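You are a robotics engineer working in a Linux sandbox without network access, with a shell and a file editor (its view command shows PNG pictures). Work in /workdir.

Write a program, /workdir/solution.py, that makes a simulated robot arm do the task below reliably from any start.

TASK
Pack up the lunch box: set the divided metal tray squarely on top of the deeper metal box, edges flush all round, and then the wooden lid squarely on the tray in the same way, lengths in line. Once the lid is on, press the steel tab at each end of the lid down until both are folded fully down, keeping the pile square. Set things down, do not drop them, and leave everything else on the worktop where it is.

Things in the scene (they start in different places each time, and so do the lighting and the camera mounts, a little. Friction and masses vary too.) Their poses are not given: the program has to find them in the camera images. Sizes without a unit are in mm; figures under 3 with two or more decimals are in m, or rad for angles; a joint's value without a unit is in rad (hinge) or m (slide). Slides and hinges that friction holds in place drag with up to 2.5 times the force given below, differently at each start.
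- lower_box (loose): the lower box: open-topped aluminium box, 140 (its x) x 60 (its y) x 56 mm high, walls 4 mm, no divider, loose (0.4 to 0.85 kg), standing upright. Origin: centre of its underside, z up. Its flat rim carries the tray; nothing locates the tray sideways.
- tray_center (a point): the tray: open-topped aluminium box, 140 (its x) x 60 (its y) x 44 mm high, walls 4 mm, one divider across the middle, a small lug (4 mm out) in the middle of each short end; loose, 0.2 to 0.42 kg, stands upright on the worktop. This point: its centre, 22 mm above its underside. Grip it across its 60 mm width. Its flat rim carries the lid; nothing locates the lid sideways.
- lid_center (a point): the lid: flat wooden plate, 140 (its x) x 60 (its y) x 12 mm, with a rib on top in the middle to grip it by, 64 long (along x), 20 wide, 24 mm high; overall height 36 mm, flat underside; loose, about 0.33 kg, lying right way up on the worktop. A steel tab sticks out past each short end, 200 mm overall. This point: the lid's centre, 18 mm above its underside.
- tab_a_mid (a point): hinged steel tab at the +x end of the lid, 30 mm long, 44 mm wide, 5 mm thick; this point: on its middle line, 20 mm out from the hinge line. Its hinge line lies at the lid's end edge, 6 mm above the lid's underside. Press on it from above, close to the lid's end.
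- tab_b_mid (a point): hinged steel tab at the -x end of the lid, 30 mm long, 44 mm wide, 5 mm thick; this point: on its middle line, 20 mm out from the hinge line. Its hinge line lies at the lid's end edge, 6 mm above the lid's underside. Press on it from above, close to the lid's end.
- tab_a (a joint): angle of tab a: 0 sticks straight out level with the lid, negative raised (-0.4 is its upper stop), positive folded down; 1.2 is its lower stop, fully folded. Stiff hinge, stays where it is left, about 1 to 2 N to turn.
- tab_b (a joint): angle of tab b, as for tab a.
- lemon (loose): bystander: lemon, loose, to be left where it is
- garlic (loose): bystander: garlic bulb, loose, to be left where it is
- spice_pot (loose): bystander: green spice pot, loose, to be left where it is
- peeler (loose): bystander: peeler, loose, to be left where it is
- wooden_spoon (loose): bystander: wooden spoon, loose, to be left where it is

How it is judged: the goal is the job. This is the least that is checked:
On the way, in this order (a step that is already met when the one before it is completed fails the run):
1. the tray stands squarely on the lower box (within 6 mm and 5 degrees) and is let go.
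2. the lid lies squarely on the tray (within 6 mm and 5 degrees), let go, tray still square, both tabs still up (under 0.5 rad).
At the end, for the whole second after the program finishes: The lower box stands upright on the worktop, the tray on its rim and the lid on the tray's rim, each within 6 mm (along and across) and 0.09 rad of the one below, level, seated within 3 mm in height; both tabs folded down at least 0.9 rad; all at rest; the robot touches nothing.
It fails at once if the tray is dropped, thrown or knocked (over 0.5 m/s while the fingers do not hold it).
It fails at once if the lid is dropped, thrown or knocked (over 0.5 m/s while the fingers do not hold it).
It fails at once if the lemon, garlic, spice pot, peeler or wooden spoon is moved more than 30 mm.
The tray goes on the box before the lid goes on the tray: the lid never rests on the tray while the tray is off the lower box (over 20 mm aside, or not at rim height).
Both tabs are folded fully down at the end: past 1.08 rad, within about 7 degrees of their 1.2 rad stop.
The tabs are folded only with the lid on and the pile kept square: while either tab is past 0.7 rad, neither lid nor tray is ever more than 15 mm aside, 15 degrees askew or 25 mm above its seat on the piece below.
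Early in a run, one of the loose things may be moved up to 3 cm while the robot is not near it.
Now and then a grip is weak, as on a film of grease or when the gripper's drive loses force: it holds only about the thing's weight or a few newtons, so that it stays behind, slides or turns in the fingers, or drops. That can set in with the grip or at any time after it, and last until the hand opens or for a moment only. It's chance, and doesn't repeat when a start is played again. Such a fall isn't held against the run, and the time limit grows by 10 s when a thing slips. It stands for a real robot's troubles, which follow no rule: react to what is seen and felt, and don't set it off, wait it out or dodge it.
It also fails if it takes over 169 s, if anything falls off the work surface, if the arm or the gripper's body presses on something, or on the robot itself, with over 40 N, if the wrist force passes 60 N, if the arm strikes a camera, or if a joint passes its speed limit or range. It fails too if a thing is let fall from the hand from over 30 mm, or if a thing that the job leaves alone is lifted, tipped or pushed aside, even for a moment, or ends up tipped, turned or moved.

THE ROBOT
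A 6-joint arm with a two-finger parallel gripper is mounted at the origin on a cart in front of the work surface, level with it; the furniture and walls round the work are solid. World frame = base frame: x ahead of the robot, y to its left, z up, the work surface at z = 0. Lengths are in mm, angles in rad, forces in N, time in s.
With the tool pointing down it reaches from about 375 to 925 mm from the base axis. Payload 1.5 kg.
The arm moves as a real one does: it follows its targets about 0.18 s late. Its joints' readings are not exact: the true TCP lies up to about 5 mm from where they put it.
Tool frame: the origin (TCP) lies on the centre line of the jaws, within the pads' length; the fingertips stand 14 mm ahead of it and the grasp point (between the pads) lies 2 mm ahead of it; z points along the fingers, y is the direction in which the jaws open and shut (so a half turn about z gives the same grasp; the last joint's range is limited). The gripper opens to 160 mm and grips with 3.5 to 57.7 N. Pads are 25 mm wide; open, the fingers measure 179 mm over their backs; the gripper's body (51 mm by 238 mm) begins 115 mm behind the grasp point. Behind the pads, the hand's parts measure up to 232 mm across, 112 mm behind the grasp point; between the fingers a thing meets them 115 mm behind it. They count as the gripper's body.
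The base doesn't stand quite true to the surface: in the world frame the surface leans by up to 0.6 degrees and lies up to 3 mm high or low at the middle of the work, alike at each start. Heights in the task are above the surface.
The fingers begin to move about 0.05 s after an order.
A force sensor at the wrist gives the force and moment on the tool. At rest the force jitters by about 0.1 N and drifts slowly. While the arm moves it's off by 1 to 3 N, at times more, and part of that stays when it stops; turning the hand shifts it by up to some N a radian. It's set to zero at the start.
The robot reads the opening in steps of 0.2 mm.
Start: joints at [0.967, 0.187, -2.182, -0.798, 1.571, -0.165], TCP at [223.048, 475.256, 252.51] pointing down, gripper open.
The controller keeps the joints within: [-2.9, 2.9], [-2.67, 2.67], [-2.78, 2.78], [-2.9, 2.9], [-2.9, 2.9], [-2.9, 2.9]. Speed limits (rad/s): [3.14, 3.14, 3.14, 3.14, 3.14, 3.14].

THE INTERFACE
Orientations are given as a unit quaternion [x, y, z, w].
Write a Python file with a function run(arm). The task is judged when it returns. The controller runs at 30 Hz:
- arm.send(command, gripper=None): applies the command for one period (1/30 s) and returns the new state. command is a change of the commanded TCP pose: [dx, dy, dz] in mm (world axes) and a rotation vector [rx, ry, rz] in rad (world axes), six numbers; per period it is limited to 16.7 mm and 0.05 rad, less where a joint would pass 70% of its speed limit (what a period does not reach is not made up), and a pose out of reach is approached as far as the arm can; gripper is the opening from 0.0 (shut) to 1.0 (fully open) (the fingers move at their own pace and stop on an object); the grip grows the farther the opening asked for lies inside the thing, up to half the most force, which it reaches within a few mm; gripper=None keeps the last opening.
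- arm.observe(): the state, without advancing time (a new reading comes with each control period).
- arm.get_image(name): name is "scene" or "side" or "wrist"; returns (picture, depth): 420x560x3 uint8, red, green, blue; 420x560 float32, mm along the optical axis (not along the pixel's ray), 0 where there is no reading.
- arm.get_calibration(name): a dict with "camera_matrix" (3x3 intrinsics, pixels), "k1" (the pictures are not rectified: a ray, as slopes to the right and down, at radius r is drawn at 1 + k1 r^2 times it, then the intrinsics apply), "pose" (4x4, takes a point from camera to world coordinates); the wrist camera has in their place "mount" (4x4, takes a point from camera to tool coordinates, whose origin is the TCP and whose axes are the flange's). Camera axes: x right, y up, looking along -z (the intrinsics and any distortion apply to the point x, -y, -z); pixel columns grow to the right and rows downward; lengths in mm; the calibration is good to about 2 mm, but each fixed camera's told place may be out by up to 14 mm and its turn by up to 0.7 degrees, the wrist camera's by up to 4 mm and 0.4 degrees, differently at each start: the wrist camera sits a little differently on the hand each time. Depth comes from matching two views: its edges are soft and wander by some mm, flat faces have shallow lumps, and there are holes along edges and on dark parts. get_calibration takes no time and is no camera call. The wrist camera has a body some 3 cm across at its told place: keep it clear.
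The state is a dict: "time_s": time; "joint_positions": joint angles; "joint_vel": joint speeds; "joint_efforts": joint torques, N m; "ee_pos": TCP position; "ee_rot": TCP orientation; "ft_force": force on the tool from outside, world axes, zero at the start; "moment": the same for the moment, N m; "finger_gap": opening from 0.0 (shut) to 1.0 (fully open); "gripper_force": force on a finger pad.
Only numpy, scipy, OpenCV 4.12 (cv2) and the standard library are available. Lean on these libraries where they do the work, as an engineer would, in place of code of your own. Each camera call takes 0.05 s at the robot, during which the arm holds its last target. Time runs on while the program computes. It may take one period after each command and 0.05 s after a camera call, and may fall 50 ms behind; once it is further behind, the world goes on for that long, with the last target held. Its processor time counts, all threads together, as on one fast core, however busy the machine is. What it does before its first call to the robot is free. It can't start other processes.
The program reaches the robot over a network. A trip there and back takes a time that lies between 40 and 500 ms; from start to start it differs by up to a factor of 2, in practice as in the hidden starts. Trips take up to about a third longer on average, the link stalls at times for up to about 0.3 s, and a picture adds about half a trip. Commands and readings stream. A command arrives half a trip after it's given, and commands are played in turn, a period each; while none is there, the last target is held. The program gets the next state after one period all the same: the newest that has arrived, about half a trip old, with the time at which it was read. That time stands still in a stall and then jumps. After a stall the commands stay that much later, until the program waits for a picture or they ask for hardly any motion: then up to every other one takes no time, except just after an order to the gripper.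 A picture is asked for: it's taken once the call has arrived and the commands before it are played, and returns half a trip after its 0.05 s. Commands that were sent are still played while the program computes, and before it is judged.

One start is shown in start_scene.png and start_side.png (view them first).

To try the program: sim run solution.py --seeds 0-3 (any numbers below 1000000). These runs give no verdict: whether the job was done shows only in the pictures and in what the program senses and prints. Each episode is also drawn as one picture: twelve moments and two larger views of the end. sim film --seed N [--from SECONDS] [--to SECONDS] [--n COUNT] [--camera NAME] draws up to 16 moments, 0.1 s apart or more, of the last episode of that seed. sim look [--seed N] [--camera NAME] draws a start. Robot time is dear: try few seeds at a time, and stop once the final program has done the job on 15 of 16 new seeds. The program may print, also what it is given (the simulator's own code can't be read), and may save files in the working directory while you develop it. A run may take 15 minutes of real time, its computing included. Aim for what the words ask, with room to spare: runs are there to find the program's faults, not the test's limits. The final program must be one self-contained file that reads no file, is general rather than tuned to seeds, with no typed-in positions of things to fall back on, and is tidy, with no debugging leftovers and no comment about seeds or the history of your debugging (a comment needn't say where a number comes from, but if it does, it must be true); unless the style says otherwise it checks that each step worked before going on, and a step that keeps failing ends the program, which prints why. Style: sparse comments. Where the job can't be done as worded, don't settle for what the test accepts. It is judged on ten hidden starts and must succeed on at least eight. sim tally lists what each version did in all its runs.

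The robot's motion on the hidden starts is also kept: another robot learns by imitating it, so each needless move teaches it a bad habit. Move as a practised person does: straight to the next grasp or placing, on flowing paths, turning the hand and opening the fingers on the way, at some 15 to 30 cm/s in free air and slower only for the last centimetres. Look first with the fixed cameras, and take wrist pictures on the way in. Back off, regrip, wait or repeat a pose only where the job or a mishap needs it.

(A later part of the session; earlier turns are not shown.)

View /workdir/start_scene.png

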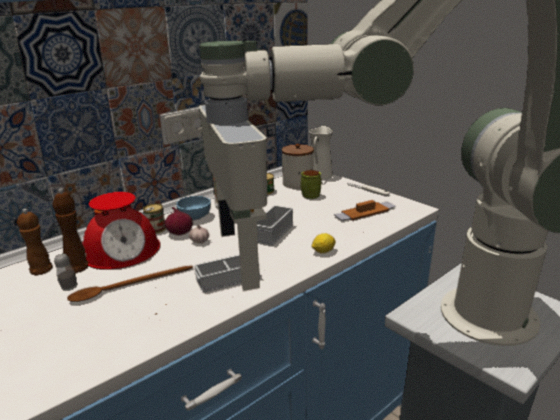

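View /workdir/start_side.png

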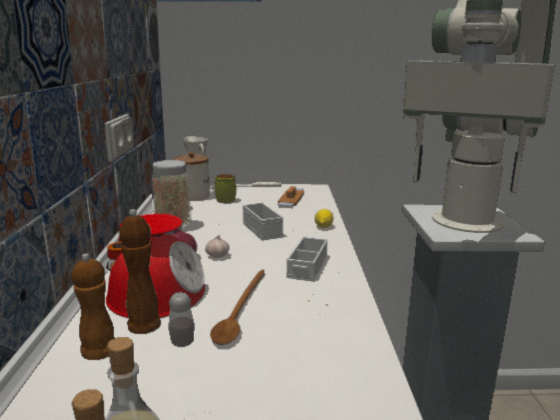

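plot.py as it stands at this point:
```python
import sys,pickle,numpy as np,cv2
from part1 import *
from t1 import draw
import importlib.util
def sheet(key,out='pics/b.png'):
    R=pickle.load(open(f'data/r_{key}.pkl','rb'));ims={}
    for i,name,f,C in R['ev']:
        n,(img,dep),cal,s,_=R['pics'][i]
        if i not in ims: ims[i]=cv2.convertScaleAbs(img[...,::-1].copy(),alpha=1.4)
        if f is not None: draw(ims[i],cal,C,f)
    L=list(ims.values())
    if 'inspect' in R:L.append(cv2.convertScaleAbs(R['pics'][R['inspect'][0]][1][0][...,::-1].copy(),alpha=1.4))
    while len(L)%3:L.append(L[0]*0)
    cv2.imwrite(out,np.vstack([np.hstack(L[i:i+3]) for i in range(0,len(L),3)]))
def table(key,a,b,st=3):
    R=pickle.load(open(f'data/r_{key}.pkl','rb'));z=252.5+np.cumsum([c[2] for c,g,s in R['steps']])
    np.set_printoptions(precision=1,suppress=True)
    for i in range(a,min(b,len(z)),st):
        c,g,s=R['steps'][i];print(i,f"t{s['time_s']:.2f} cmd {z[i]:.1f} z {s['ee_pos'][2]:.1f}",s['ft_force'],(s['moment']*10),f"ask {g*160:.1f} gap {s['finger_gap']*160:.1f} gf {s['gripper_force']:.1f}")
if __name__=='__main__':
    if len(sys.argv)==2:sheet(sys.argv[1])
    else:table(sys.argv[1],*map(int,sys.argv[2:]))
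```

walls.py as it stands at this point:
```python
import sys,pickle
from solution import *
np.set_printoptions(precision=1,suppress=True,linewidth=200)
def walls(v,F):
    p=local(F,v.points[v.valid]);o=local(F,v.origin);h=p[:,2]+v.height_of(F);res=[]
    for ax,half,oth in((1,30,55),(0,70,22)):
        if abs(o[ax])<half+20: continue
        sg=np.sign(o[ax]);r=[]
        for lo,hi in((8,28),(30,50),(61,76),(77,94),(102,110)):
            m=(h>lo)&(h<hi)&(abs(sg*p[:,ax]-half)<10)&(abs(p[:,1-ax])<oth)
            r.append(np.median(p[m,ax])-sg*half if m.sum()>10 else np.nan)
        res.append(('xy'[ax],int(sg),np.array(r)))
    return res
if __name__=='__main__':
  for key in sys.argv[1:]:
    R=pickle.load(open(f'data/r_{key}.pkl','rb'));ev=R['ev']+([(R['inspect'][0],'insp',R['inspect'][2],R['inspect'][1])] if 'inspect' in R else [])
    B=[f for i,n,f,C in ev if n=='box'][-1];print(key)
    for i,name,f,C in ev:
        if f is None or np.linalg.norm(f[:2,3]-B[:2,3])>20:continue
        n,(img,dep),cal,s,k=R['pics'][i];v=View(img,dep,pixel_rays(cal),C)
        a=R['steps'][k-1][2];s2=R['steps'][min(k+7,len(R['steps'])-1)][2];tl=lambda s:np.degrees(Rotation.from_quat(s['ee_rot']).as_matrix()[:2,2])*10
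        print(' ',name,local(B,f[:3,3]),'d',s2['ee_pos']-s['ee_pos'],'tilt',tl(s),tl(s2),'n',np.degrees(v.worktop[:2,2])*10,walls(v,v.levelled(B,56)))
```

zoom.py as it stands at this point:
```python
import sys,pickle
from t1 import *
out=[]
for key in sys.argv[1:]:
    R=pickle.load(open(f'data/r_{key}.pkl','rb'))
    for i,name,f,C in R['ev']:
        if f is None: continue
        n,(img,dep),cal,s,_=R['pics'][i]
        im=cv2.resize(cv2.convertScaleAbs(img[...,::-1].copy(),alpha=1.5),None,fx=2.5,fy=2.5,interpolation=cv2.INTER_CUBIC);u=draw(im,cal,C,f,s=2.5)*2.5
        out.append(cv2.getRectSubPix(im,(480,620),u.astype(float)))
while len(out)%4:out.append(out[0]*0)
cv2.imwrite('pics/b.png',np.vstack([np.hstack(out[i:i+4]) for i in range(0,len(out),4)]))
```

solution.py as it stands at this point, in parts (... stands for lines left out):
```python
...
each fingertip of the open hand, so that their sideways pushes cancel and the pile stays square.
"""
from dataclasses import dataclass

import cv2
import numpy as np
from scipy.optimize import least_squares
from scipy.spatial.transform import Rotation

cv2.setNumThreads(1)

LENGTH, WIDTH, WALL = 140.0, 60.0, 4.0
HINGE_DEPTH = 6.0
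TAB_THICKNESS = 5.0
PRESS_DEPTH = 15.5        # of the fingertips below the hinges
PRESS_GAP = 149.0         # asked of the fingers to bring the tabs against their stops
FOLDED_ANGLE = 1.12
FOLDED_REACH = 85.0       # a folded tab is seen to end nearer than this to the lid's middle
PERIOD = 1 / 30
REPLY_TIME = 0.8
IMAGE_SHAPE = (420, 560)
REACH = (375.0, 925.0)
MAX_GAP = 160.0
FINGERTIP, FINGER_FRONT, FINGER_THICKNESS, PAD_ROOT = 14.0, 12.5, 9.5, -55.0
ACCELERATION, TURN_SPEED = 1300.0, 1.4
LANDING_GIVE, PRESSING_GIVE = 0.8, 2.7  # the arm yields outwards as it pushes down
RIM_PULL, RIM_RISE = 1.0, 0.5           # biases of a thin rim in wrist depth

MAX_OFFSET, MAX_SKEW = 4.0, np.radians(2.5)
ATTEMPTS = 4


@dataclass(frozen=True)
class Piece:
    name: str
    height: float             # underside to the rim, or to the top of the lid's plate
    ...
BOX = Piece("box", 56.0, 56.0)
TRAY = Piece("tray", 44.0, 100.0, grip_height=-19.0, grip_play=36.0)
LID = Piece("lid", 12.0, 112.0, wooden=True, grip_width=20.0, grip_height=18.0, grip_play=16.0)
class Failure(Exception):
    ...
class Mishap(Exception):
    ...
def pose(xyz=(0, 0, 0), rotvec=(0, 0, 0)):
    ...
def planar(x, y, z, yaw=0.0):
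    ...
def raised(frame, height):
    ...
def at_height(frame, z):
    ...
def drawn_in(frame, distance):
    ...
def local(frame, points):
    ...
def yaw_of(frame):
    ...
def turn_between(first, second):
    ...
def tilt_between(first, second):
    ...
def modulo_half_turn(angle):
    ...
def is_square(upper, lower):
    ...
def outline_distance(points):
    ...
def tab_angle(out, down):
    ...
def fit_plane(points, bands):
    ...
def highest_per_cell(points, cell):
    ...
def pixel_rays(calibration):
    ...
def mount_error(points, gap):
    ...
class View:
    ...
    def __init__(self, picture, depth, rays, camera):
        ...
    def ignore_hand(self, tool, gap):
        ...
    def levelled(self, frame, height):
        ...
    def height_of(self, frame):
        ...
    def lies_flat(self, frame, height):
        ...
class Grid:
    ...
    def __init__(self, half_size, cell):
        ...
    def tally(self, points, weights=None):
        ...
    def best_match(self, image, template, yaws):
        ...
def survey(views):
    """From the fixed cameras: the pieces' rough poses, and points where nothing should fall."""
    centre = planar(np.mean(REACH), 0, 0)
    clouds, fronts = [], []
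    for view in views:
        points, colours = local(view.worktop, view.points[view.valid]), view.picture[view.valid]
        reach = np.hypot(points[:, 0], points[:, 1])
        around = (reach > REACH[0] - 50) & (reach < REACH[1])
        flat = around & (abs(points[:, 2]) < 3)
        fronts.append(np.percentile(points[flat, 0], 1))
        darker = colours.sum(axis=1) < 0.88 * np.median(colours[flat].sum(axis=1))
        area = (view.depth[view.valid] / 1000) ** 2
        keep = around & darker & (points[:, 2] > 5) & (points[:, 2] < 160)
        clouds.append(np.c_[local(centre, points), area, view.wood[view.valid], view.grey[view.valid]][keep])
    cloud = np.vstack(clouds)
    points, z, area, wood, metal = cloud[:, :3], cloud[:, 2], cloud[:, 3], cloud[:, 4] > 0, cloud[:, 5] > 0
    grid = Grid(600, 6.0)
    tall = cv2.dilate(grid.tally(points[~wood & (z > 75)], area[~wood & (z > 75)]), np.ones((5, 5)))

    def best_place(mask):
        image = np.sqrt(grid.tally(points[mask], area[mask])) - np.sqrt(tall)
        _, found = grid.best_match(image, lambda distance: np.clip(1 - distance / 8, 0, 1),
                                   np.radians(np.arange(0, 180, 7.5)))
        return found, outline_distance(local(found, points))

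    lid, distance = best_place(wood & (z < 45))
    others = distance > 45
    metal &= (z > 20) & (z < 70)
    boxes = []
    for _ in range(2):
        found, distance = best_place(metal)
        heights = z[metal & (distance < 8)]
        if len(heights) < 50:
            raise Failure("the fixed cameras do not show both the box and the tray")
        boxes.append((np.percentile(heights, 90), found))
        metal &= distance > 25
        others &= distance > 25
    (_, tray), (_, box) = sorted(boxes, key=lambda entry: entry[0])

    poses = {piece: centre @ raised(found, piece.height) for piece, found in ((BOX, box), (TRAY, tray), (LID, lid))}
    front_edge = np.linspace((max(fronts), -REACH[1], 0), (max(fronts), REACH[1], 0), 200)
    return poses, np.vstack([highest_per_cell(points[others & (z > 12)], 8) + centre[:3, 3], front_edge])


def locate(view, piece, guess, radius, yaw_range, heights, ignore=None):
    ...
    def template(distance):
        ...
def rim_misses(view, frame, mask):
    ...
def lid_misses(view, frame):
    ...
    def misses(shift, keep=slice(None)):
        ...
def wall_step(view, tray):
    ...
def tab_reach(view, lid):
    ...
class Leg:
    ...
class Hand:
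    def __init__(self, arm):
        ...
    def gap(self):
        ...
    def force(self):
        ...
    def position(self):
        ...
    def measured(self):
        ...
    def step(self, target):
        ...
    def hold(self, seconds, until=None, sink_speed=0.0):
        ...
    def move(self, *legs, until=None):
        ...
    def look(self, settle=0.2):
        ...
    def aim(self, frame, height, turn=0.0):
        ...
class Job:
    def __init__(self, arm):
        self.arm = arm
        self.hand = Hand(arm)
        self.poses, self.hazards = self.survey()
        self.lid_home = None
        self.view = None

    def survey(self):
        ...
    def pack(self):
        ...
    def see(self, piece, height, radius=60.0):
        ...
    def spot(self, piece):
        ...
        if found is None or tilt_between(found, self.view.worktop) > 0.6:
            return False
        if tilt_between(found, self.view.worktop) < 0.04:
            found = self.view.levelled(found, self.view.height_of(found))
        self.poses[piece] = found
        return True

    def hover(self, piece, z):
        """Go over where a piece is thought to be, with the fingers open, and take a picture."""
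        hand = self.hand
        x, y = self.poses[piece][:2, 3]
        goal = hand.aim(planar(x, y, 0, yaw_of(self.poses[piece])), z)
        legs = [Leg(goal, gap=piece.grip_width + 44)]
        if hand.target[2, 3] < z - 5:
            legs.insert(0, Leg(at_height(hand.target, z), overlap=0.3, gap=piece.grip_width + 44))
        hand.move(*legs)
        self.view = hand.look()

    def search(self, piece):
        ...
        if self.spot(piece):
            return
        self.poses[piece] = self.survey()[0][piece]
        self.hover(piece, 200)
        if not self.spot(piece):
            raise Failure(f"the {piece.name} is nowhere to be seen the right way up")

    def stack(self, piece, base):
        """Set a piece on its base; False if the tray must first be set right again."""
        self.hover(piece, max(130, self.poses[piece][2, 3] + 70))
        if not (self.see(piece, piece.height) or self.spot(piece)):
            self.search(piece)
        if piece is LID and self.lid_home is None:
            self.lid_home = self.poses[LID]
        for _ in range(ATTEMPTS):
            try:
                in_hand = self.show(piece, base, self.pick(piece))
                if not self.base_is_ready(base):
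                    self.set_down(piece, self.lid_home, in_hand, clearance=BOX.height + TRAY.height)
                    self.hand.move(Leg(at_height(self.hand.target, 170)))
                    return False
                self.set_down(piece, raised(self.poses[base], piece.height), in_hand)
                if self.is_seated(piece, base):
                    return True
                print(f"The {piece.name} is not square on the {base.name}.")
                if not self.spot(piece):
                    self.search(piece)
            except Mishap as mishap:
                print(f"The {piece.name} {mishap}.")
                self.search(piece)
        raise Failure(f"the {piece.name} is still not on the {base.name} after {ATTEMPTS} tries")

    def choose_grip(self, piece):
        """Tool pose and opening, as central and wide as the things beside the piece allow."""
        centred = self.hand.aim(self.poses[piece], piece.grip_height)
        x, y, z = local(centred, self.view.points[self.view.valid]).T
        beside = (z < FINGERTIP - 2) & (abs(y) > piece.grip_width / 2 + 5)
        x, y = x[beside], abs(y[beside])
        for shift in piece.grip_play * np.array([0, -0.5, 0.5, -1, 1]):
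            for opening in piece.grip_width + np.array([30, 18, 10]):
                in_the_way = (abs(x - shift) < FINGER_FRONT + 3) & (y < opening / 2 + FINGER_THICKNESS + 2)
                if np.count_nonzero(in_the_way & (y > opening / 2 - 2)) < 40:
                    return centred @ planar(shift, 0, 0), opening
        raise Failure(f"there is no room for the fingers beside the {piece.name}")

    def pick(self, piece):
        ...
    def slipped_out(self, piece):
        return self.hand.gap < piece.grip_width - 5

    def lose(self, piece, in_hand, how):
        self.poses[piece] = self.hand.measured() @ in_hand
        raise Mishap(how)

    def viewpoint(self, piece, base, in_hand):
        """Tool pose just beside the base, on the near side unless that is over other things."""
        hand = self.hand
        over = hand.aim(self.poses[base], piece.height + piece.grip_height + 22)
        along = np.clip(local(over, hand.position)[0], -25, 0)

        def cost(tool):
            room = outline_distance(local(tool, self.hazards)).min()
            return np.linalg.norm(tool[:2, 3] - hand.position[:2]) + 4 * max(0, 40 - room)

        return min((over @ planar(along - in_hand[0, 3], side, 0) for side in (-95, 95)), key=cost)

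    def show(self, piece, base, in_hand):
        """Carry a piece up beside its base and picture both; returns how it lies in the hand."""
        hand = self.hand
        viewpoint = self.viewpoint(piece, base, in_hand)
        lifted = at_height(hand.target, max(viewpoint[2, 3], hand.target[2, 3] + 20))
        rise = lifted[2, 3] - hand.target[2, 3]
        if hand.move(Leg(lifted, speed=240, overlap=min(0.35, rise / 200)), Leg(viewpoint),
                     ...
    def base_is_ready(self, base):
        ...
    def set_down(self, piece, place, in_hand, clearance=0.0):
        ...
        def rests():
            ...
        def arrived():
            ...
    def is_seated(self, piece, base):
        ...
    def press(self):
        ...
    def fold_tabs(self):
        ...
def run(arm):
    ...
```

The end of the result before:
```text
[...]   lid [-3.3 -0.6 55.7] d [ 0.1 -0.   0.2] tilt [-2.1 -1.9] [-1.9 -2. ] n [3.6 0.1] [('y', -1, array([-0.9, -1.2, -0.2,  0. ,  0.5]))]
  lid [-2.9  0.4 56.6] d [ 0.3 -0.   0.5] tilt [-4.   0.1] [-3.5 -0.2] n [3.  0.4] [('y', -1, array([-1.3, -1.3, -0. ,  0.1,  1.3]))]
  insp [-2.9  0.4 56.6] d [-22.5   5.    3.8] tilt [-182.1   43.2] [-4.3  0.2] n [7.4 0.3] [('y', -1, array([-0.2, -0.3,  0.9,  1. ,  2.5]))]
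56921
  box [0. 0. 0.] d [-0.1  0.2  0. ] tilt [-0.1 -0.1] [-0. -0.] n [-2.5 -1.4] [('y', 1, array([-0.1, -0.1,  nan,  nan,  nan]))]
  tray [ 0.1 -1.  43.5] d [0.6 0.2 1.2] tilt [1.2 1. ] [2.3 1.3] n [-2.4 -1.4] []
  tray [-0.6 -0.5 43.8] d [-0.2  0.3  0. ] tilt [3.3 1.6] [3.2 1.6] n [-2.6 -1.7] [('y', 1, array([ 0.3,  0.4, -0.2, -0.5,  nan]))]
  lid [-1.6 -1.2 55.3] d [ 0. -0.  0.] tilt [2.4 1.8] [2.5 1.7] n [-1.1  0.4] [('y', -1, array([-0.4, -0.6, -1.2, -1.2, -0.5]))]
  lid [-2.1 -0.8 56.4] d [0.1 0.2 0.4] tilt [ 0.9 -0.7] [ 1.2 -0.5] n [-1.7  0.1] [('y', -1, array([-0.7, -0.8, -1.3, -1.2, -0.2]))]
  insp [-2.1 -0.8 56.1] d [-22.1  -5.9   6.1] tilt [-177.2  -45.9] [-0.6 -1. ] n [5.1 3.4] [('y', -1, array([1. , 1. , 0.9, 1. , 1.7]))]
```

```bash
cd /workdir; python3 plot.py 54271 160 250 5; python3 plot.py 56921 880 947 4; cat > t4.py <<'E'
from solution import *
import pickle,sys
o=[];c=[]
for key in sys.argv[1:]:
    R=pickle.load(open(f'data/r_{key}.pkl','rb'))
    r,h=survey([View(*R['pics'][i][1],pixel_rays(R['pics'][i][2]),R['pics'][i][2]['pose']) for i in(0,1)])
    A=np.zeros((350,600,3),np.uint8);px=lambda p:np.c_[(700-p[:,1])/2,(1000-p[:,0])/2].astype(np.int32)
    for u in px(h):cv2.circle(A,tuple(map(int,u)),1,(255,255,255),-1)
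    for f in r.values():cv2.polylines(A,[px(np.array([[70,30,0],[70,-30,0],[-70,-30,0],[-70,30,0.]])@f[:3,:3].T+f[:3,3])],True,(0,0,255))
    o.append(A)
    img=R['pics'][R['inspect'][0]][1][0]
    c.append(cv2.resize(cv2.convertScaleAbs(img[110:285,110:410,::-1].copy(),alpha=1.3),(600,350),interpolation=cv2.INTER_CUBIC))
cv2.imwrite('pics/a.png',np.vstack([np.hstack(o[:2]),np.hstack(o[2:4]),np.hstack(c[:2]),np.hstack(c[2:4])]))
E
python3 t4.py 56727 54253 54271 56921
```

View /workdir/pics/a.png

```text
160 t8.36 cmd 25.9 z 27.2 [-0.5  0.  -0.3] [-0.1  0.4 -0.1] ask 45.0 gap 71.3 gf 0.0
165 t8.50 cmd 26.8 z 27.0 [-2.3  0.3  3.6] [-0.6  6.3  0.1] ask 45.0 gap 59.8 gf 28.8
170 t8.69 cmd 48.7 z 26.7 [-0.2  0.3  2.2] [0.  0.5 0.3] ask 45.0 gap 60.0 gf 24.6
175 t8.86 cmd 86.5 z 26.5 [0.4 0.4 2.3] [-0.  -1.1  0.3] ask 45.0 gap 60.0 gf 24.5
180 t9.02 cmd 102.8 z 26.4 [0.4 0.8 2.4] [ 0.1 -1.4  0.3] ask 45.0 gap 60.0 gf 24.5
185 t9.17 cmd 103.0 z 26.4 [1.  0.6 1.8] [ 0.1 -1.8  0. ] ask 45.0 gap 60.0 gf 24.5
190 t9.36 cmd 103.0 z 27.3 [-1.   0.4 -4.5] [-0.1  0.  -0. ] ask 45.0 gap 60.0 gf 24.5
195 t9.52 cmd 103.0 z 51.2 [-0.9  0.  -2.7] [-0.3  0.8  0.2] ask 45.0 gap 59.8 gf 24.5
200 t9.63 cmd 103.0 z 78.4 [-0.3  1.8  1.5] [ 0.1 -0.2  0.1] ask 45.0 gap 46.9 gf 0.0
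205 t9.84 cmd 108.8 z 102.4 [0.5 1.9 1.1] [ 0.5 -0.2 -0.1] ask 48.5 gap 45.0 gf 0.0
210 t9.97 cmd 143.5 z 101.4 [ 0.7 -0.3 -0.4] [0.3 0.  0. ] ask 69.7 gap 45.0 gf 0.0
215 t10.13 cmd 185.3 z 101.8 [ 1.   1.3 -1.4] [ 0.3 -0.1  0. ] ask 95.1 gap 45.0 gf 0.0
220 t10.35 cmd 199.9 z 102.1 [-2.3  0.3 -2.5] [-0.5  0.4 -0.1] ask 104.0 gap 45.0 gf 0.0
225 t10.52 cmd 200.0 z 101.9 [-1.8 -1.7 -0.1] [-1.5  1.4  0. ] ask 104.0 gap 45.9 gf 0.0
230 t10.67 cmd 200.0 z 110.5 [-0.6  0.5 -0.7] [-0.5 -0.4 -0. ] ask 104.0 gap 57.2 gf 0.0
235 t10.84 cmd 200.0 z 145.0 [-1.8  0.7  1.4] [-0.2  0.1  0.2] ask 104.0 gap 83.8 gf 0.0
240 t11.00 cmd 200.0 z 183.4 [0.9 0.8 1. ] [-0.7  0.7 -0.2] ask 104.0 gap 101.2 gf 0.0
245 t11.17 cmd 200.0 z 199.4 [-2.4 -0.2  0. ] [-1.  1.  0.] ask 104.0 gap 104.0 gf 0.0
880 t35.98 cmd 108.2 z 130.1 [ 0.3  1.3 -0.8] [-0.   0.3 -0.1] ask 160.0 gap 160.0 gf 0.0
884 t36.06 cmd 106.6 z 125.4 [-2.6  0.9  4.2] [-0.6  4.1 -0.2] ask 160.0 gap 160.0 gf 2.1
888 t36.29 cmd 106.4 z 118.7 [-2.5  1.4  7.1] [0.8 4.5 0.1] ask 160.0 gap 160.0 gf 2.7
892 t36.42 cmd 106.4 z 114.8 [-1.5  1.3  6.6] [0.7 1.6 0.1] ask 160.0 gap 160.0 gf 2.5
896 t36.49 cmd 106.4 z 113.1 [-0.8  2.1  6. ] [ 1.3  0.1 -0.2] ask 160.0 gap 160.0 gf 2.3
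900 t36.67 cmd 106.4 z 109.6 [-0.6  1.9  5.8] [ 2.6 -0.8 -0.2] ask 149.0 gap 160.0 gf 2.2
904 t36.77 cmd 106.4 z 109.0 [-0.6  1.9  6.3] [ 2.9  0.3 -0.2] ask 149.0 gap 160.0 gf 2.2
908 t36.92 cmd 106.4 z 108.8 [-0.9  2.2  6.4] [ 2.9  0.6 -0.2] ask 149.0 gap 160.0 gf 2.2
912 t37.09 cmd 106.4 z 107.5 [-2.3  2.4  5.5] [ 4.   2.3 -0.1] ask 149.0 gap 153.7 gf 28.0
916 t37.21 cmd 106.4 z 107.7 [-1.5  2.5  4.9] [2.9 1.8 0. ] ask 160.0 gap 153.5 gf 27.8
920 t37.33 cmd 109.4 z 107.6 [-1.8  2.5  5.3] [ 2.8  2.3 -0. ] ask 160.0 gap 153.5 gf 27.9
924 t37.45 cmd 120.3 z 107.6 [-1.6  2.5  5.7] [ 2.7  2.4 -0.1] ask 160.0 gap 153.5 gf 28.0
928 t37.62 cmd 138.4 z 107.6 [-1.9  2.5  5.7] [ 2.8  2.5 -0.1] ask 160.0 gap 153.5 gf 28.0
932 t37.71 cmd 159.5 z 107.6 [-0.   2.9  2.4] [ 4.6 -1.1 -0.2] ask 160.0 gap 154.3 gf 5.8
936 t37.83 cmd 177.8 z 105.7 [-0.9  1.7 -0.5] [ 0.3  0.2 -0.2] ask 160.0 gap 159.4 gf 0.1
940 t37.92 cmd 188.8 z 106.2 [-1.1  1.4 -1.2] [-0.2  0.1 -0.3] ask 160.0 gap 160.0 gf 0.0
944 t38.15 cmd 191.9 z 125.4 [ 0.6  1.2 -0.5] [-0.1 -0.  -0.2] ask 160.0 gap 160.0 gf 0.0
```

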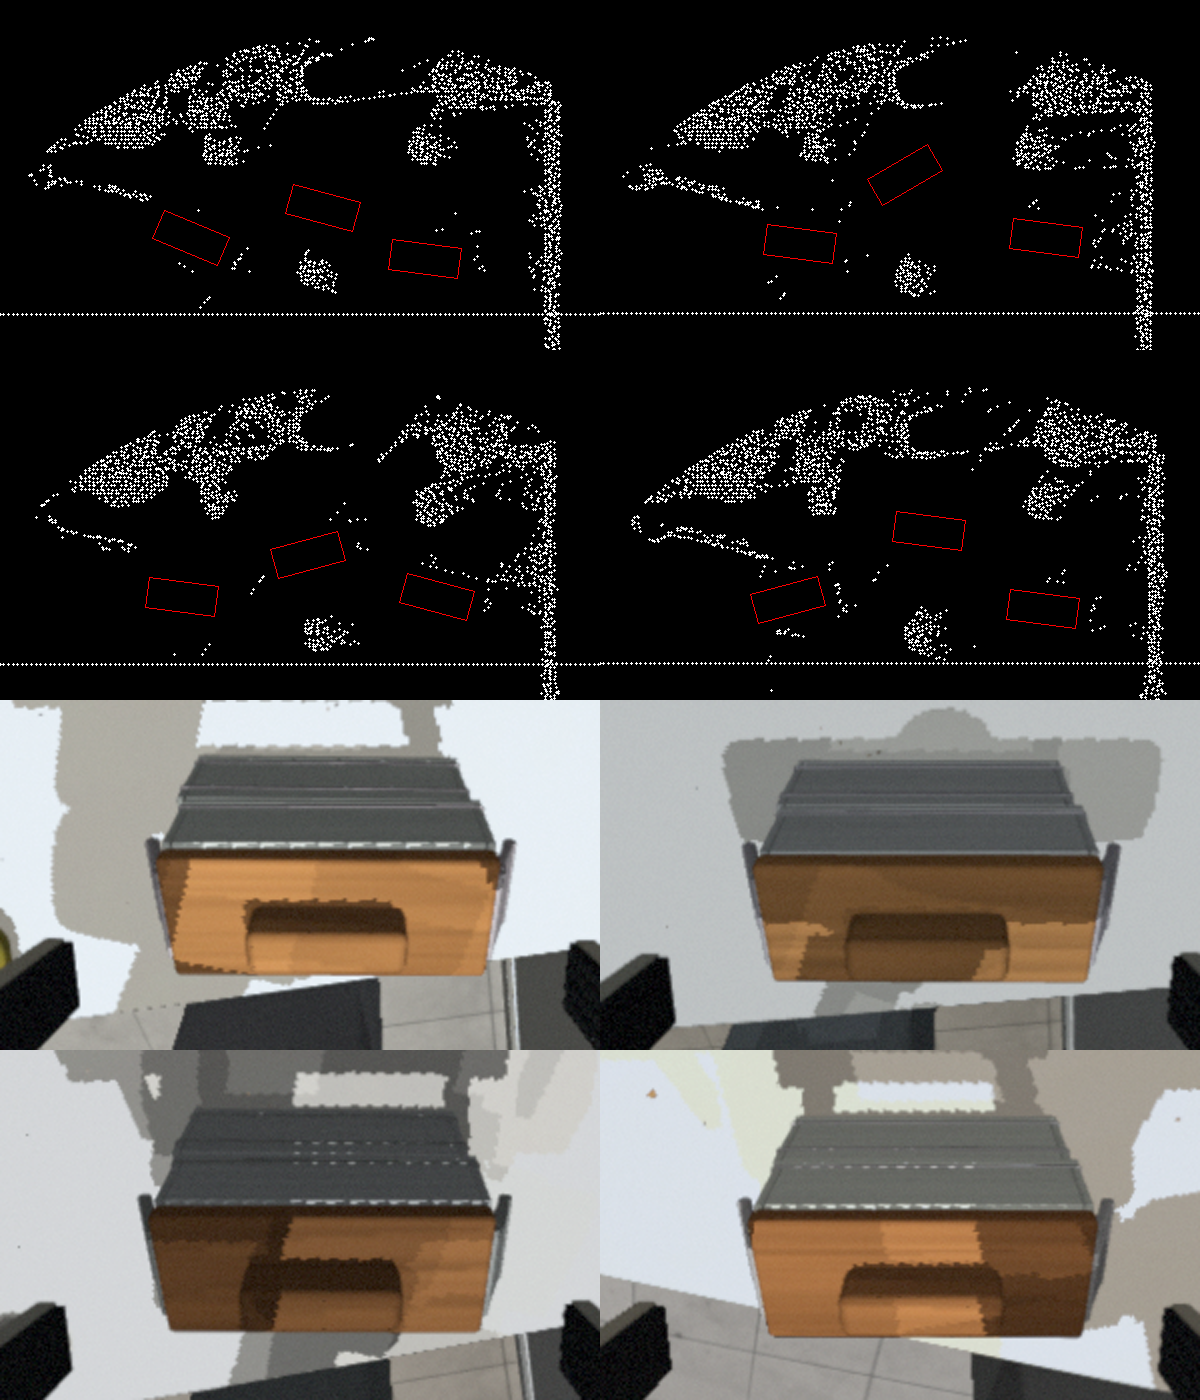

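```bash
cd /workdir; python3 - <<'E'
s=open('solution.py').read()
def rep(a,b):
    global s
    assert s.count(a)==1,a
    s=s.replace(a,b)
rep("from scipy.spatial.transform","from scipy.spatial import cKDTree\nfrom scipy.spatial.transform")
rep('''    """From the fixed cameras: the pieces' rough poses, and points where nothing should fall."""''',
'''    """From the fixed cameras: the pieces' rough poses, points on other things, the front edge's x."""''')
rep('''    front_edge = np.linspace((max(fronts), -REACH[1], 0), (max(fronts), REACH[1], 0), 200)
    return poses, np.vstack([highest_per_cell(points[others & (z > 12)], 8) + centre[:3, 3], front_edge])
''','''    clutter = points[others & (z > 8)]
    sample = highest_per_cell(clutter, 8)
    dense = cKDTree(clutter).query_ball_point(sample, 12, return_length=True) > 15
    return poses, sample[dense] + centre[:3, 3], max(fronts)
''')
rep("self.poses, self.hazards = self.survey()","self.poses, self.clutter, self.front_edge = self.survey()")
a=s.index("    def viewpoint(");b=s.index("    def show(")
s=s[:a]+'''    def viewpoint(self, piece, base, in_hand):
        """Tool pose just beside the base: on the way, and with bare worktop under the piece."""
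        hand = self.hand
        over = hand.aim(self.poses[base], piece.height + piece.grip_height + 22)

        def cost(tool):
            travel = np.linalg.norm(tool[:2, 3] - hand.position[:2]) + np.linalg.norm(tool[:2, 3] - over[:2, 3])
            room = outline_distance(local(tool, self.clutter)).min(initial=np.inf)
            return travel + 3 * max(0, 35 - room) + 5 * max(0, self.front_edge + 80 - tool[0, 3])

        return min((over @ planar(along - in_hand[0, 3], side, 0) for along in (-5, -25, -45) for side in (-95, 95)),
                   key=cost)

'''+s[b:]
rep('''        x, y, z = local(centred, self.view.points[self.view.valid]).T
''','''        heights = np.where(self.view.valid, self.view.points[..., 2], -np.inf).astype(np.float32)
        tops = self.view.valid & (heights > cv2.dilate(heights, np.ones((5, 5))) - 4)
        x, y, z = local(centred, self.view.points[tops]).T
''')
rep("(y > opening / 2 - 2)) < 40","(y > opening / 2 - 2)) < 25")
a=s.index("    def hover(");b=s.index("    def stack(")
s=s[:a]+'''    def hover(self, piece):
        """Go over where a piece is thought to be, opening the fingers, and take a picture."""
        hand, guess, opening = self.hand, self.poses[piece], piece.grip_width + 44

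        def by_pile(frame):
            return np.linalg.norm(frame[:2, 3] - self.poses[BOX][:2, 3]) < 170

        legs = [Leg(hand.aim(planar(*guess[:2, 3], 0, yaw_of(guess)), 185 if by_pile(guess) else 130), gap=opening)]
        clear = 160 if by_pile(hand.target) else 100
        if hand.target[2, 3] < clear - 5:
            legs.insert(0, Leg(at_height(hand.target, clear), overlap=0.3, gap=opening))
        hand.move(*legs)
        self.view = hand.look()

    def find(self, piece):
        """Picture a piece from above; if it is not there, ask the fixed cameras again."""
        self.hover(piece)
        if self.see(piece, piece.height) or self.spot(piece):
            return
        self.poses[piece] = self.survey()[0][piece]
        self.hover(piece)
        if not self.spot(piece):
            raise Failure(f"the {piece.name} is nowhere to be seen the right way up")

'''+s[b:]
rep('''        self.hover(piece, max(130, self.poses[piece][2, 3] + 70))
        if not (self.see(piece, piece.height) or self.spot(piece)):
            self.search(piece)
''','''        self.find(piece)
''')
s=s.replace("self.search(piece)","self.find(piece)")
rep("ATTEMPTS = 4","ATTEMPTS = 5")
open('solution.py','w').write(s)
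E
sed -i 's/r,h=survey/r,h,_=survey/' t4.py t2.py; python3 t4.py 56727 54253 54271 56921
cat > t5.py <<'E'
from solution import *
import pickle,sys
o=[]
for key in sys.argv[1:]:
    R=pickle.load(open(f'data/r_{key}.pkl','rb'));i,C,L,B=R['inspect'];n,(img,dep),cal,s,k=R['pics'][i]
    v=View(img,dep,pixel_rays(cal),C);F=locate(v,LID,L,15,.1,(-7,18))
    im=cv2.resize(cv2.convertScaleAbs(img[...,::-1].copy(),alpha=1.3),None,fx=8,fy=8,interpolation=cv2.INTER_CUBIC);sy=np.sign(local(F,C[:3,3])[1])
    def pr(P):
        q=local(C,P@F[:3,:3].T+F[:3,3])*[1,-1,-1]
        return (cv2.projectPoints(q,np.zeros(3),np.zeros(3),cal['camera_matrix'],np.array([cal['k1'],0,0,0]))[0][:,0]+.5)*8-.5
    for sg in(-1,1):
        for th,col in((1.2,(0,255,0)),(1.08,(0,0,255))):
            P=np.array([[sg*(70+s*np.cos(th)+t*np.sin(th)),22*sy,-6-s*np.sin(th)+t*np.cos(th)] for s,t in((0,2.5),(30,2.5),(30,-2.5),(0,-2.5))]);u=pr(P)
            cv2.polylines(im,[u.astype(np.int32)],True,col,1,cv2.LINE_AA)
        o.append(cv2.getRectSubPix(im,(300,350),u.mean(0)))
cv2.imwrite('pics/b.png',np.vstack([np.hstack(o[i:i+4]) for i in range(0,len(o),4)]))
E
python3 t5.py 56727 54253 54271 56921; python3 -c "
import cv2,numpy as np
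cv2.imwrite('pics/a.png',np.vstack([cv2.imread('pics/a.png')[:700],cv2.imread('pics/b.png')]))"
```

View /workdir/pics/a.png

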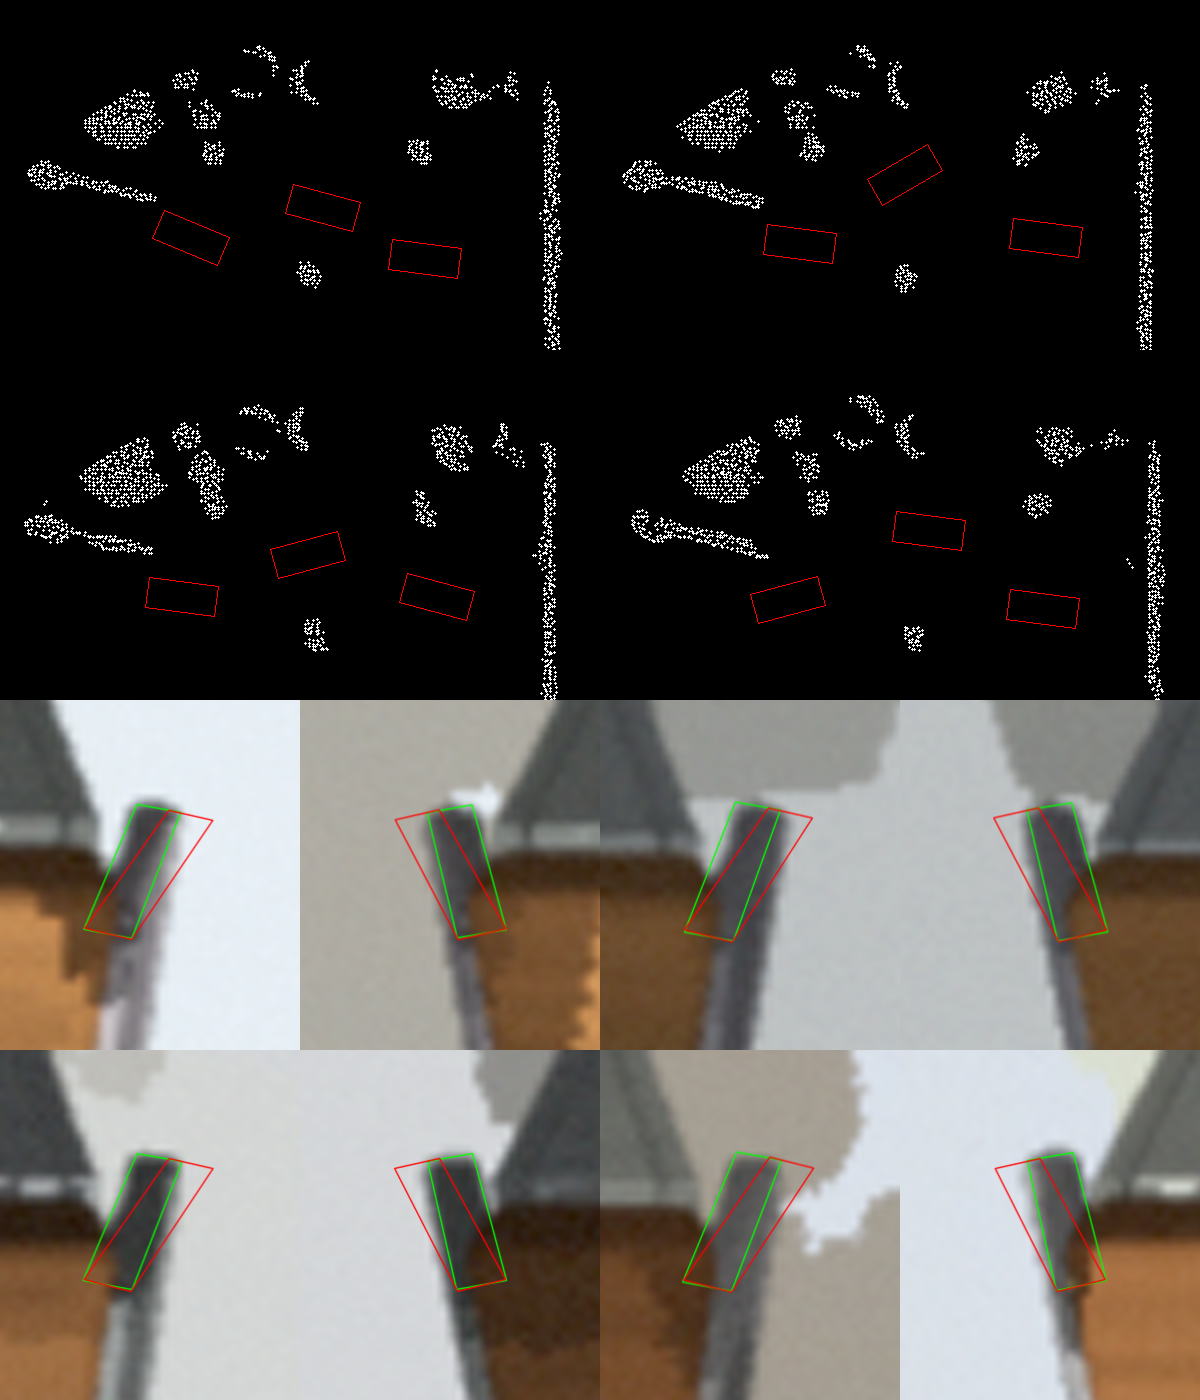

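```bash
cd /workdir; cat solution.py devtail.py > dev.py; sim run dev.py --seeds 9-16 > log.txt; cat log.txt | grep -v drawn; python3 walls.py $(grep key log.txt | awk '{print $2}') | grep -E "insp" | sed 's/.* n //'
```

```text
seed 9: ran (38.77 s, 0.57 s of it while the program computed)
  peaks (forces smoothed over 0.04 s; joint_speed as a share of its limit): {'wrist_N': 7.44, 'joint_speed': 0.51}
  printed:
      6.0 #107 mount [ 0.1  1.7 -1.6]
      6.0 #107 tray [616.8 102.4  43.8] yaw 110.8 tilt 0.4 h 43.9
     10.7 #225 tray [ 574.8 -153.4  121.3] yaw 105.1 tilt 0.3 h 122.7
     10.8 #225 box [ 470.2 -185.2   55. ] yaw 103.8 tilt 0.2 h 56.2
     13.0 #292 landed inhand [  0.6  -0.3 -18.4] err [ 0.3 -0.8  0.3] cmd -1.0 F [-0.9  0.9  9.4] steps 67
     14.8 #321 tray [ 470.8 -186.1   98.6] yaw 104.1 tilt 0.3 h 100.0
     14.8 #321 sq True [-0.7 -0.3] 0.26
     18.8 #413 lid [524.5 286.1  13.2] yaw 67.1 tilt 0.1 h 12.0
     25.1 #579 lid [ 563.2 -169.3  131.2] yaw 103.1 tilt 0.1 h 132.7
     25.2 #579 tray [ 470.6 -185.8   98.8] yaw 103.9 tilt 0.5 h 100.3
     25.2 #579 sq True [0.4 0.1] -0.13
     25.2 #579 wall 0.03
     27.5 #649 landed inhand [-1.4 -1.4 19.2] err [-0.2 -0.2 -0.4] cmd -1.0 F [-0.6  0.1  4.8] steps 70
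     31.0 #727 lid [ 473.  -186.7  110.2] yaw 104.9 tilt 0.1 h 112.0
     31.0 #727 sq True [-1.4 -2.1] 0.94
     34.4 #829 press 1.27 depth 16.24 F [-0.1  0.8  6.6] steps 102
     35.6 #838 lid [ 472.5 -186.1  111.1] yaw 104.5 tilt 0.2 h 112.2
     35.6 #838 sq True [0.7 0.3] -0.37
     35.6 #838 tab 80.05
    The lunch box is packed.
     35.6 #838 end
    key 56017
seed 10: ran (39.4 s, 0.62 s of it while the program computed)
  peaks (forces smoothed over 0.04 s; joint_speed as a share of its limit): {'wrist_N': 12.36, 'joint_speed': 0.6}
  printed:
      6.2 #110 mount [-1.9 -2.4  1.5]
      6.2 #110 tray [615.1  35.   44.5] yaw 107.5 tilt 0.5 h 43.8
     10.7 #223 tray [ 580.  -177.2  121.1] yaw 67.3 tilt 0.4 h 121.4
     10.8 #223 box [ 495.  -155.    56.7] yaw 71.3 tilt 0.7 h 56.5
     12.9 #288 landed inhand [  1.2  -0.4 -18.2] err [-0.3 -0.6 -0.3] cmd -1.0 F [-0.4  0.5  4.3] steps 65
     14.7 #317 tray [ 494.4 -155.9   99.4] yaw 71.2 tilt 0.3 h 99.7
     14.7 #317 sq True [-1.   0.6] -0.14
     18.4 #404 lid [514.3 291.1  14.4] yaw 81.3 tilt 0.1 h 12.0
     24.8 #573 lid [ 582.4 -191.6  131.3] yaw 71.2 tilt 0.3 h 131.8
     24.9 #573 tray [ 495.1 -156.1   99.9] yaw 71.2 tilt 0.5 h 99.8
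     24.9 #573 sq True [ 0.  -0.7] -0.0
     24.9 #573 wall 0.07
     27.9 #669 landed inhand [-0.7 -0.2 19.5] err [-0.2 -0.1 -1. ] cmd -3.5 F [-0.5  0.2  3.8] steps 96
     31.8 #747 lid [ 497.2 -158.2  111.2] yaw 71.3 tilt 0.1 h 111.6
     31.8 #747 sq True [-1.3 -2.6] 0.13
     35.1 #849 press 1.29 depth 16.14 F [-0.7  0.9  6.6] steps 102
     36.3 #858 lid [ 496.9 -157.4  112.2] yaw 71.3 tilt 0.2 h 111.9
     36.3 #858 sq True [0.7 0.5] -0.04
     36.3 #858 tab 78.6
    The lunch box is packed.
     36.3 #858 end
    key 55684
seed 11: ran (35.45 s, 0.58 s of it while the program computed)
  peaks (forces smoothed over 0.04 s; joint_speed as a share of its limit): {'wrist_N': 9.18, 'joint_speed': 0.47}
  printed:
      6.7 #133 mount [-3.   1.4  0.7]
      6.7 #133 tray [ 531.4 -195.8   42.9] yaw 70.6 tilt 0.3 h 43.9
     12.5 #287 tray [576.4 244.  121.3] yaw 82.3 tilt 0.3 h 119.7
     12.6 #287 box [480.2 298.8  57.2] yaw 65.2 tilt 0.2 h 56.2
     14.6 #346 landed inhand [  1.3  -0.1 -18.3] err [0.9 0.2 1. ] cmd -1.0 F [-1.3 -1.3  8.7] steps 59
     16.2 #375 tray [481.4 298.5 101.7] yaw 65.2 tilt 0.4 h 99.8
     16.2 #375 sq True [ 0.4 -1.4] 0.07
     18.5 #424 lid [591.5  83.   12.4] yaw 90.0 tilt 0.1 h 12.0
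     22.8 #530 lid [549.5 218.2 135.2] yaw 65.1 tilt 0.1 h 134.7
     22.8 #530 tray [482.7 299.6 100.1] yaw 65.0 tilt 0.4 h 100.1
     22.8 #530 sq True [ 1.5 -0.7] -0.27
     22.8 #530 wall 1.12
     24.8 #589 landed inhand [ 1.5  0.  19. ] err [1.1 0.7 1.5] cmd -1.0 F [-1.8 -1.  10.2] steps 59
     28.2 #666 lid [484.5 298.6 113.6] yaw 65.0 tilt 0.0 h 111.7
     28.2 #666 sq True [-0.1 -2.1] 0.06
     31.6 #767 press 1.28 depth 16.14 F [0.2 0.8 5.8] steps 101
     32.5 #776 lid [483.2 296.8 114.6] yaw 65.3 tilt 0.3 h 112.1
     32.5 #776 sq True [-2.2  0.4] 0.28
     32.5 #776 tab 79.72
    The lunch box is packed.
     32.5 #776 end
    key 55101
seed 12: ran (40.01 s, 0.6 s of it while the program computed)
  peaks (forces smoothed over 0.04 s; joint_speed as a share of its limit): {'wrist_N': 7.69, 'joint_speed': 0.6}
  printed:
      6.4 #109 mount [ 1.4 -0.2 -2.8]
      6.4 #109 tray [604.3  41.2  44.6] yaw 69.6 tilt 0.3 h 43.7
     11.3 #227 tray [ 614.4 -184.1  121.2] yaw 74.8 tilt 0.4 h 121.2
     11.3 #227 box [ 543.8 -152.3   57.3] yaw 72.9 tilt 1.8 h 56.9
     13.8 #302 landed inhand [  0.9  -0.4 -18.3] err [-0.3 -0.4 -0.5] cmd -1.6 F [-0.4  0.4  3.7] steps 75
     15.7 #331 tray [ 544.  -153.6  100.5] yaw 73.1 tilt 0.4 h 99.9
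     15.7 #331 sq True [-1.2 -0.3] 0.15
     19.8 #423 lid [485.9 325.3  14.6] yaw 91.5 tilt 0.0 h 11.9
     26.1 #587 lid [ 451.3 -130.9  133.8] yaw 72.9 tilt 0.1 h 134.0
     26.2 #587 tray [ 542.6 -154.2   99. ] yaw 73.0 tilt 0.4 h 99.8
     26.2 #587 sq True [-1.   1.2] -0.04
     26.2 #587 wall 1.54
     28.4 #656 landed inhand [-0.5 -0.3 19.3] err [ 0.2 -0.3  0.2] cmd -1.0 F [-1.3  0.1  6.7] steps 69
     32.1 #733 lid [ 543.8 -155.9  111.5] yaw 73.1 tilt 0.1 h 111.6
     32.1 #733 sq True [-1.3 -1.7] 0.1
     35.7 #839 press 1.31 depth 15.71 F [-0.9 -1.1  8.3] steps 106
     36.9 #848 lid [ 544.1 -155.7  112.5] yaw 73.2 tilt 0.2 h 111.9
     36.9 #848 sq True [ 0.3 -0.2] 0.12
     36.9 #848 tab 79.61
    The lunch box is packed.
     36.9 #848 end
    key 56306
seed 13: ran (37.88 s, 0.5 s of it while the program computed)
  peaks (forces smoothed over 0.04 s; joint_speed as a share of its limit): {'wrist_N': 9.92, 'joint_speed': 0.6}
  printed:
      5.8 #101 mount [-0.4  2.3 -2. ]
      5.8 #101 tray [586.   84.3  42.8] yaw 63.9 tilt 0.2 h 44.2
     10.8 #226 tray [ 602.3 -184.4  122.6] yaw 74.7 tilt 0.3 h 124.9
     10.8 #226 box [ 524.4 -152.7   54.2] yaw 77.4 tilt 0.2 h 56.6
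     12.8 #285 landed inhand [  0.7  -0.4 -19.7] err [ 0.8 -0.8  1.2] cmd -1.0 F [-1.6  1.   8.4] steps 59
     14.5 #315 tray [ 525.2 -154.1   97.7] yaw 77.6 tilt 0.3 h 100.7
     14.5 #315 sq True [-1.  -1.1] 0.24
     18.5 #405 lid [537.2 299.7  12.2] yaw 105.3 tilt 0.1 h 12.0
     24.7 #568 lid [ 431.2 -137.8  130.8] yaw 77.6 tilt 0.2 h 133.7
     24.8 #568 tray [ 525.8 -155.4   97.6] yaw 77.3 tilt 0.3 h 100.6
     24.8 #568 sq True [-1.2 -0.9] -0.29
     24.8 #568 wall 3.22
     26.8 #631 landed inhand [ 0.4 -0.3 18.5] err [ 0.6 -0.7  0.7] cmd -1.0 F [-1.8  0.9  8.9] steps 63
     30.4 #708 lid [ 527.8 -158.   109.6] yaw 77.4 tilt 0.1 h 112.5
     30.4 #708 sq True [-2.1 -2.5] 0.05
     33.7 #809 press 1.25 depth 15.28 F [-2.8 -0.1 10.3] steps 101
     34.9 #818 lid [ 528.4 -157.   110.6] yaw 77.6 tilt 0.4 h 112.9
     34.9 #818 sq True [ 1.1 -0.4] 0.2
     34.9 #818 tab 80.31
    The lunch box is packed.
     34.9 #818 end
    key 56998
seed 14: ran (35.69 s, 0.69 s of it while the program computed)
  peaks (forces smoothed over 0.04 s; joint_speed as a share of its limit): {'wrist_N': 8.45, 'joint_speed': 0.59}
  printed:
      6.3 #130 mount [-1.8  0.9 -0.3]
      6.4 #130 tray [ 495.9 -177.6   43. ] yaw 100.4 tilt 0.2 h 44.0
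     10.5 #234 tray [551.1  -1.7 121.8] yaw 105.1 tilt 0.3 h 121.7
     10.6 #234 box [625.4  60.2  56.3] yaw 108.2 tilt 0.3 h 56.5
     12.6 #293 landed inhand [  1.3  -0.2 -18.9] err [1.2 0.5 1.2] cmd -1.0 F [-2.   0.3  9.7] steps 59
     14.1 #322 tray [627.   60.1 100.9] yaw 108.4 tilt 0.5 h 100.1
     14.2 #322 sq True [-0.5 -1.4] 0.2
     16.9 #376 lid [506.4 295.2  13.7] yaw 66.8 tilt 0.1 h 12.0
     22.0 #510 lid [718.4  85.1 133.5] yaw 108.5 tilt 0.2 h 132.6
     22.1 #510 tray [627.1  60.7 101.3] yaw 108.0 tilt 0.6 h 100.3
     22.1 #510 sq True [ 0.6 -0.3] -0.32
     22.1 #510 wall 1.7
     25.1 #600 landed inhand [-0.7 -0.2 18.8] err [ 0.2 -0.4 -0.8] cmd -2.9 F [-1.  -0.   4.9] steps 90
     28.4 #678 lid [629.3  59.5 112.1] yaw 108.0 tilt 0.1 h 112.1
     28.4 #678 sq True [-1.8 -1.8] 0.01
     31.8 #780 press 1.29 depth 16.15 F [-2.   0.6  9. ] steps 102
     32.8 #789 lid [629.4  59.8 113. ] yaw 107.9 tilt 0.1 h 112.3
     32.8 #789 sq True [ 0.3 -0.1] -0.14
     32.8 #789 tab 79.51
    The lunch box is packed.
     32.8 #789 end
    key 57463
seed 15: ran (38.93 s, 0.59 s of it while the program computed)
  peaks (forces smoothed over 0.04 s; joint_speed as a share of its limit): {'wrist_N': 8.35, 'joint_speed': 0.49}
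  printed:
      7.1 #128 mount [ 0.2 -3.6 -2. ]
      7.1 #128 tray [ 483.3 -177.9   43.1] yaw 81.4 tilt 0.3 h 44.0
     13.2 #284 tray [583.  248.2 118.6] yaw 67.3 tilt 0.2 h 116.8
     13.3 #284 box [513.3 317.4  58.3] yaw 66.0 tilt 0.2 h 56.4
     15.3 #346 landed inhand [  2.4  -0.4 -15.6] err [0.9 0.3 1.1] cmd -1.0 F [-0.6 -1.   6. ] steps 62
     17.1 #375 tray [514.9 317.5 103.3] yaw 66.0 tilt 0.2 h 100.4
     17.1 #375 sq True [ 0.5 -1.4] 0.02
     20.1 #433 lid [619.4  35.1  12. ] yaw 107.2 tilt 0.1 h 12.0
     25.0 #555 lid [584.2 239.1 135.9] yaw 65.9 tilt 0.1 h 135.1
     25.0 #555 tray [514.7 319.  101.5] yaw 66.0 tilt 0.1 h 100.5
     25.0 #555 sq True [1.3 0.8] 0.01
     25.0 #555 wall 0.44
     27.2 #621 landed inhand [ 2.2 -0.3 18.7] err [1.  0.4 1.1] cmd -1.0 F [-2.3 -1.  10.4] steps 66
     30.9 #698 lid [516.4 318.5 114. ] yaw 66.0 tilt 0.0 h 112.2
     30.9 #698 sq True [ 0.1 -1.8] -0.03
     34.3 #803 press 1.28 depth 16.04 F [-0.9 -0.5  8.4] steps 105
     35.5 #812 lid [515.2 316.9 114.6] yaw 66.1 tilt 0.3 h 112.5
     35.5 #812 sq True [-1.9  0.5] 0.13
     35.5 #812 tab 80.59
    The lunch box is packed.
     35.5 #812 end
    key 57489
seed 16: ran (36.75 s, 0.59 s of it while the program computed)
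  peaks (forces smoothed over 0.04 s; joint_speed as a share of its limit): {'wrist_N': 9.78, 'joint_speed': 0.59}
  printed:
      5.9 #115 mount [-2.3 -0.5 -1.7]
      6.0 #115 tray [623.3  28.1  44. ] yaw 107.8 tilt 0.2 h 44.1
     10.4 #227 tray [ 563.4 -177.3  121.6] yaw 82.4 tilt 0.6 h 122.2
     10.5 #227 box [ 472.1 -164.    55.6] yaw 81.3 tilt 0.2 h 56.3
     12.4 #285 landed inhand [  1.5  -0.4 -18.8] err [ 0.2 -0.9  0.3] cmd -1.0 F [-1.2  0.3  7.1] steps 58
     14.0 #314 tray [ 472.7 -165.6   99.2] yaw 81.2 tilt 0.2 h 100.3
     14.0 #314 sq True [-1.6 -0.9] -0.08
     17.8 #403 lid [505.2 294.   13.6] yaw 99.5 tilt 0.0 h 12.0
     24.0 #570 lid [ 565.5 -184.8  132. ] yaw 81.1 tilt 0.1 h 133.3
     24.1 #570 tray [ 472.6 -165.1   99.2] yaw 81.1 tilt 0.3 h 100.4
     24.1 #570 sq True [0.5 0.2] -0.12
     24.1 #570 wall 0.7
     26.1 #629 landed inhand [-0.3 -0.3 18.8] err [ 0.2 -0.3  0.2] cmd -1.0 F [-1.1  0.7  6.7] steps 59
     29.5 #707 lid [ 473.6 -166.7  110.8] yaw 81.2 tilt 0.1 h 112.2
     29.5 #707 sq True [-1.5 -1.2] 0.08
     32.9 #809 press 1.28 depth 16.52 F [-2.7  1.3  9.7] steps 102
     33.9 #818 lid [ 472.7 -166.6  111.5] yaw 81.1 tilt 0.2 h 112.4
     33.9 #818 sq True [-0.   0.8] -0.03
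     33.9 #818 tab 80.44
    The lunch box is packed.
     33.9 #818 end
    key 57649
8 run
[0.1 2.2] [('y', -1, array([-0.8, -0.7, -0.3, -0.2, -1.1]))]
[ 5.  -1.8] [('y', -1, array([ 0.5,  1. ,  0.2,  0.3, -0.4]))]
[6.2 0. ] [('y', -1, array([1.9, 1.9, 0.3, 0.7, 0. ]))]
[ 9.3 -2.3] [('y', -1, array([2.7, 2.8, 2.5, 2.5, 2.7]))]
[7.3 1.8] [('y', -1, array([ 2.5,  2.3,  0.2,  0.5, -0.7]))]
[9.5 2.3] [('y', -1, array([3.9, 3.8, 2.2, 2.3, 0.8]))]
[12.8 -7.7] [('y', -1, array([2.7, 2.5, 1.8, 1.9, 1.3]))]
[9.9 1.7] [('y', -1, array([2.3, 2.5, 2.3, 2.3, 2.6]))]
```

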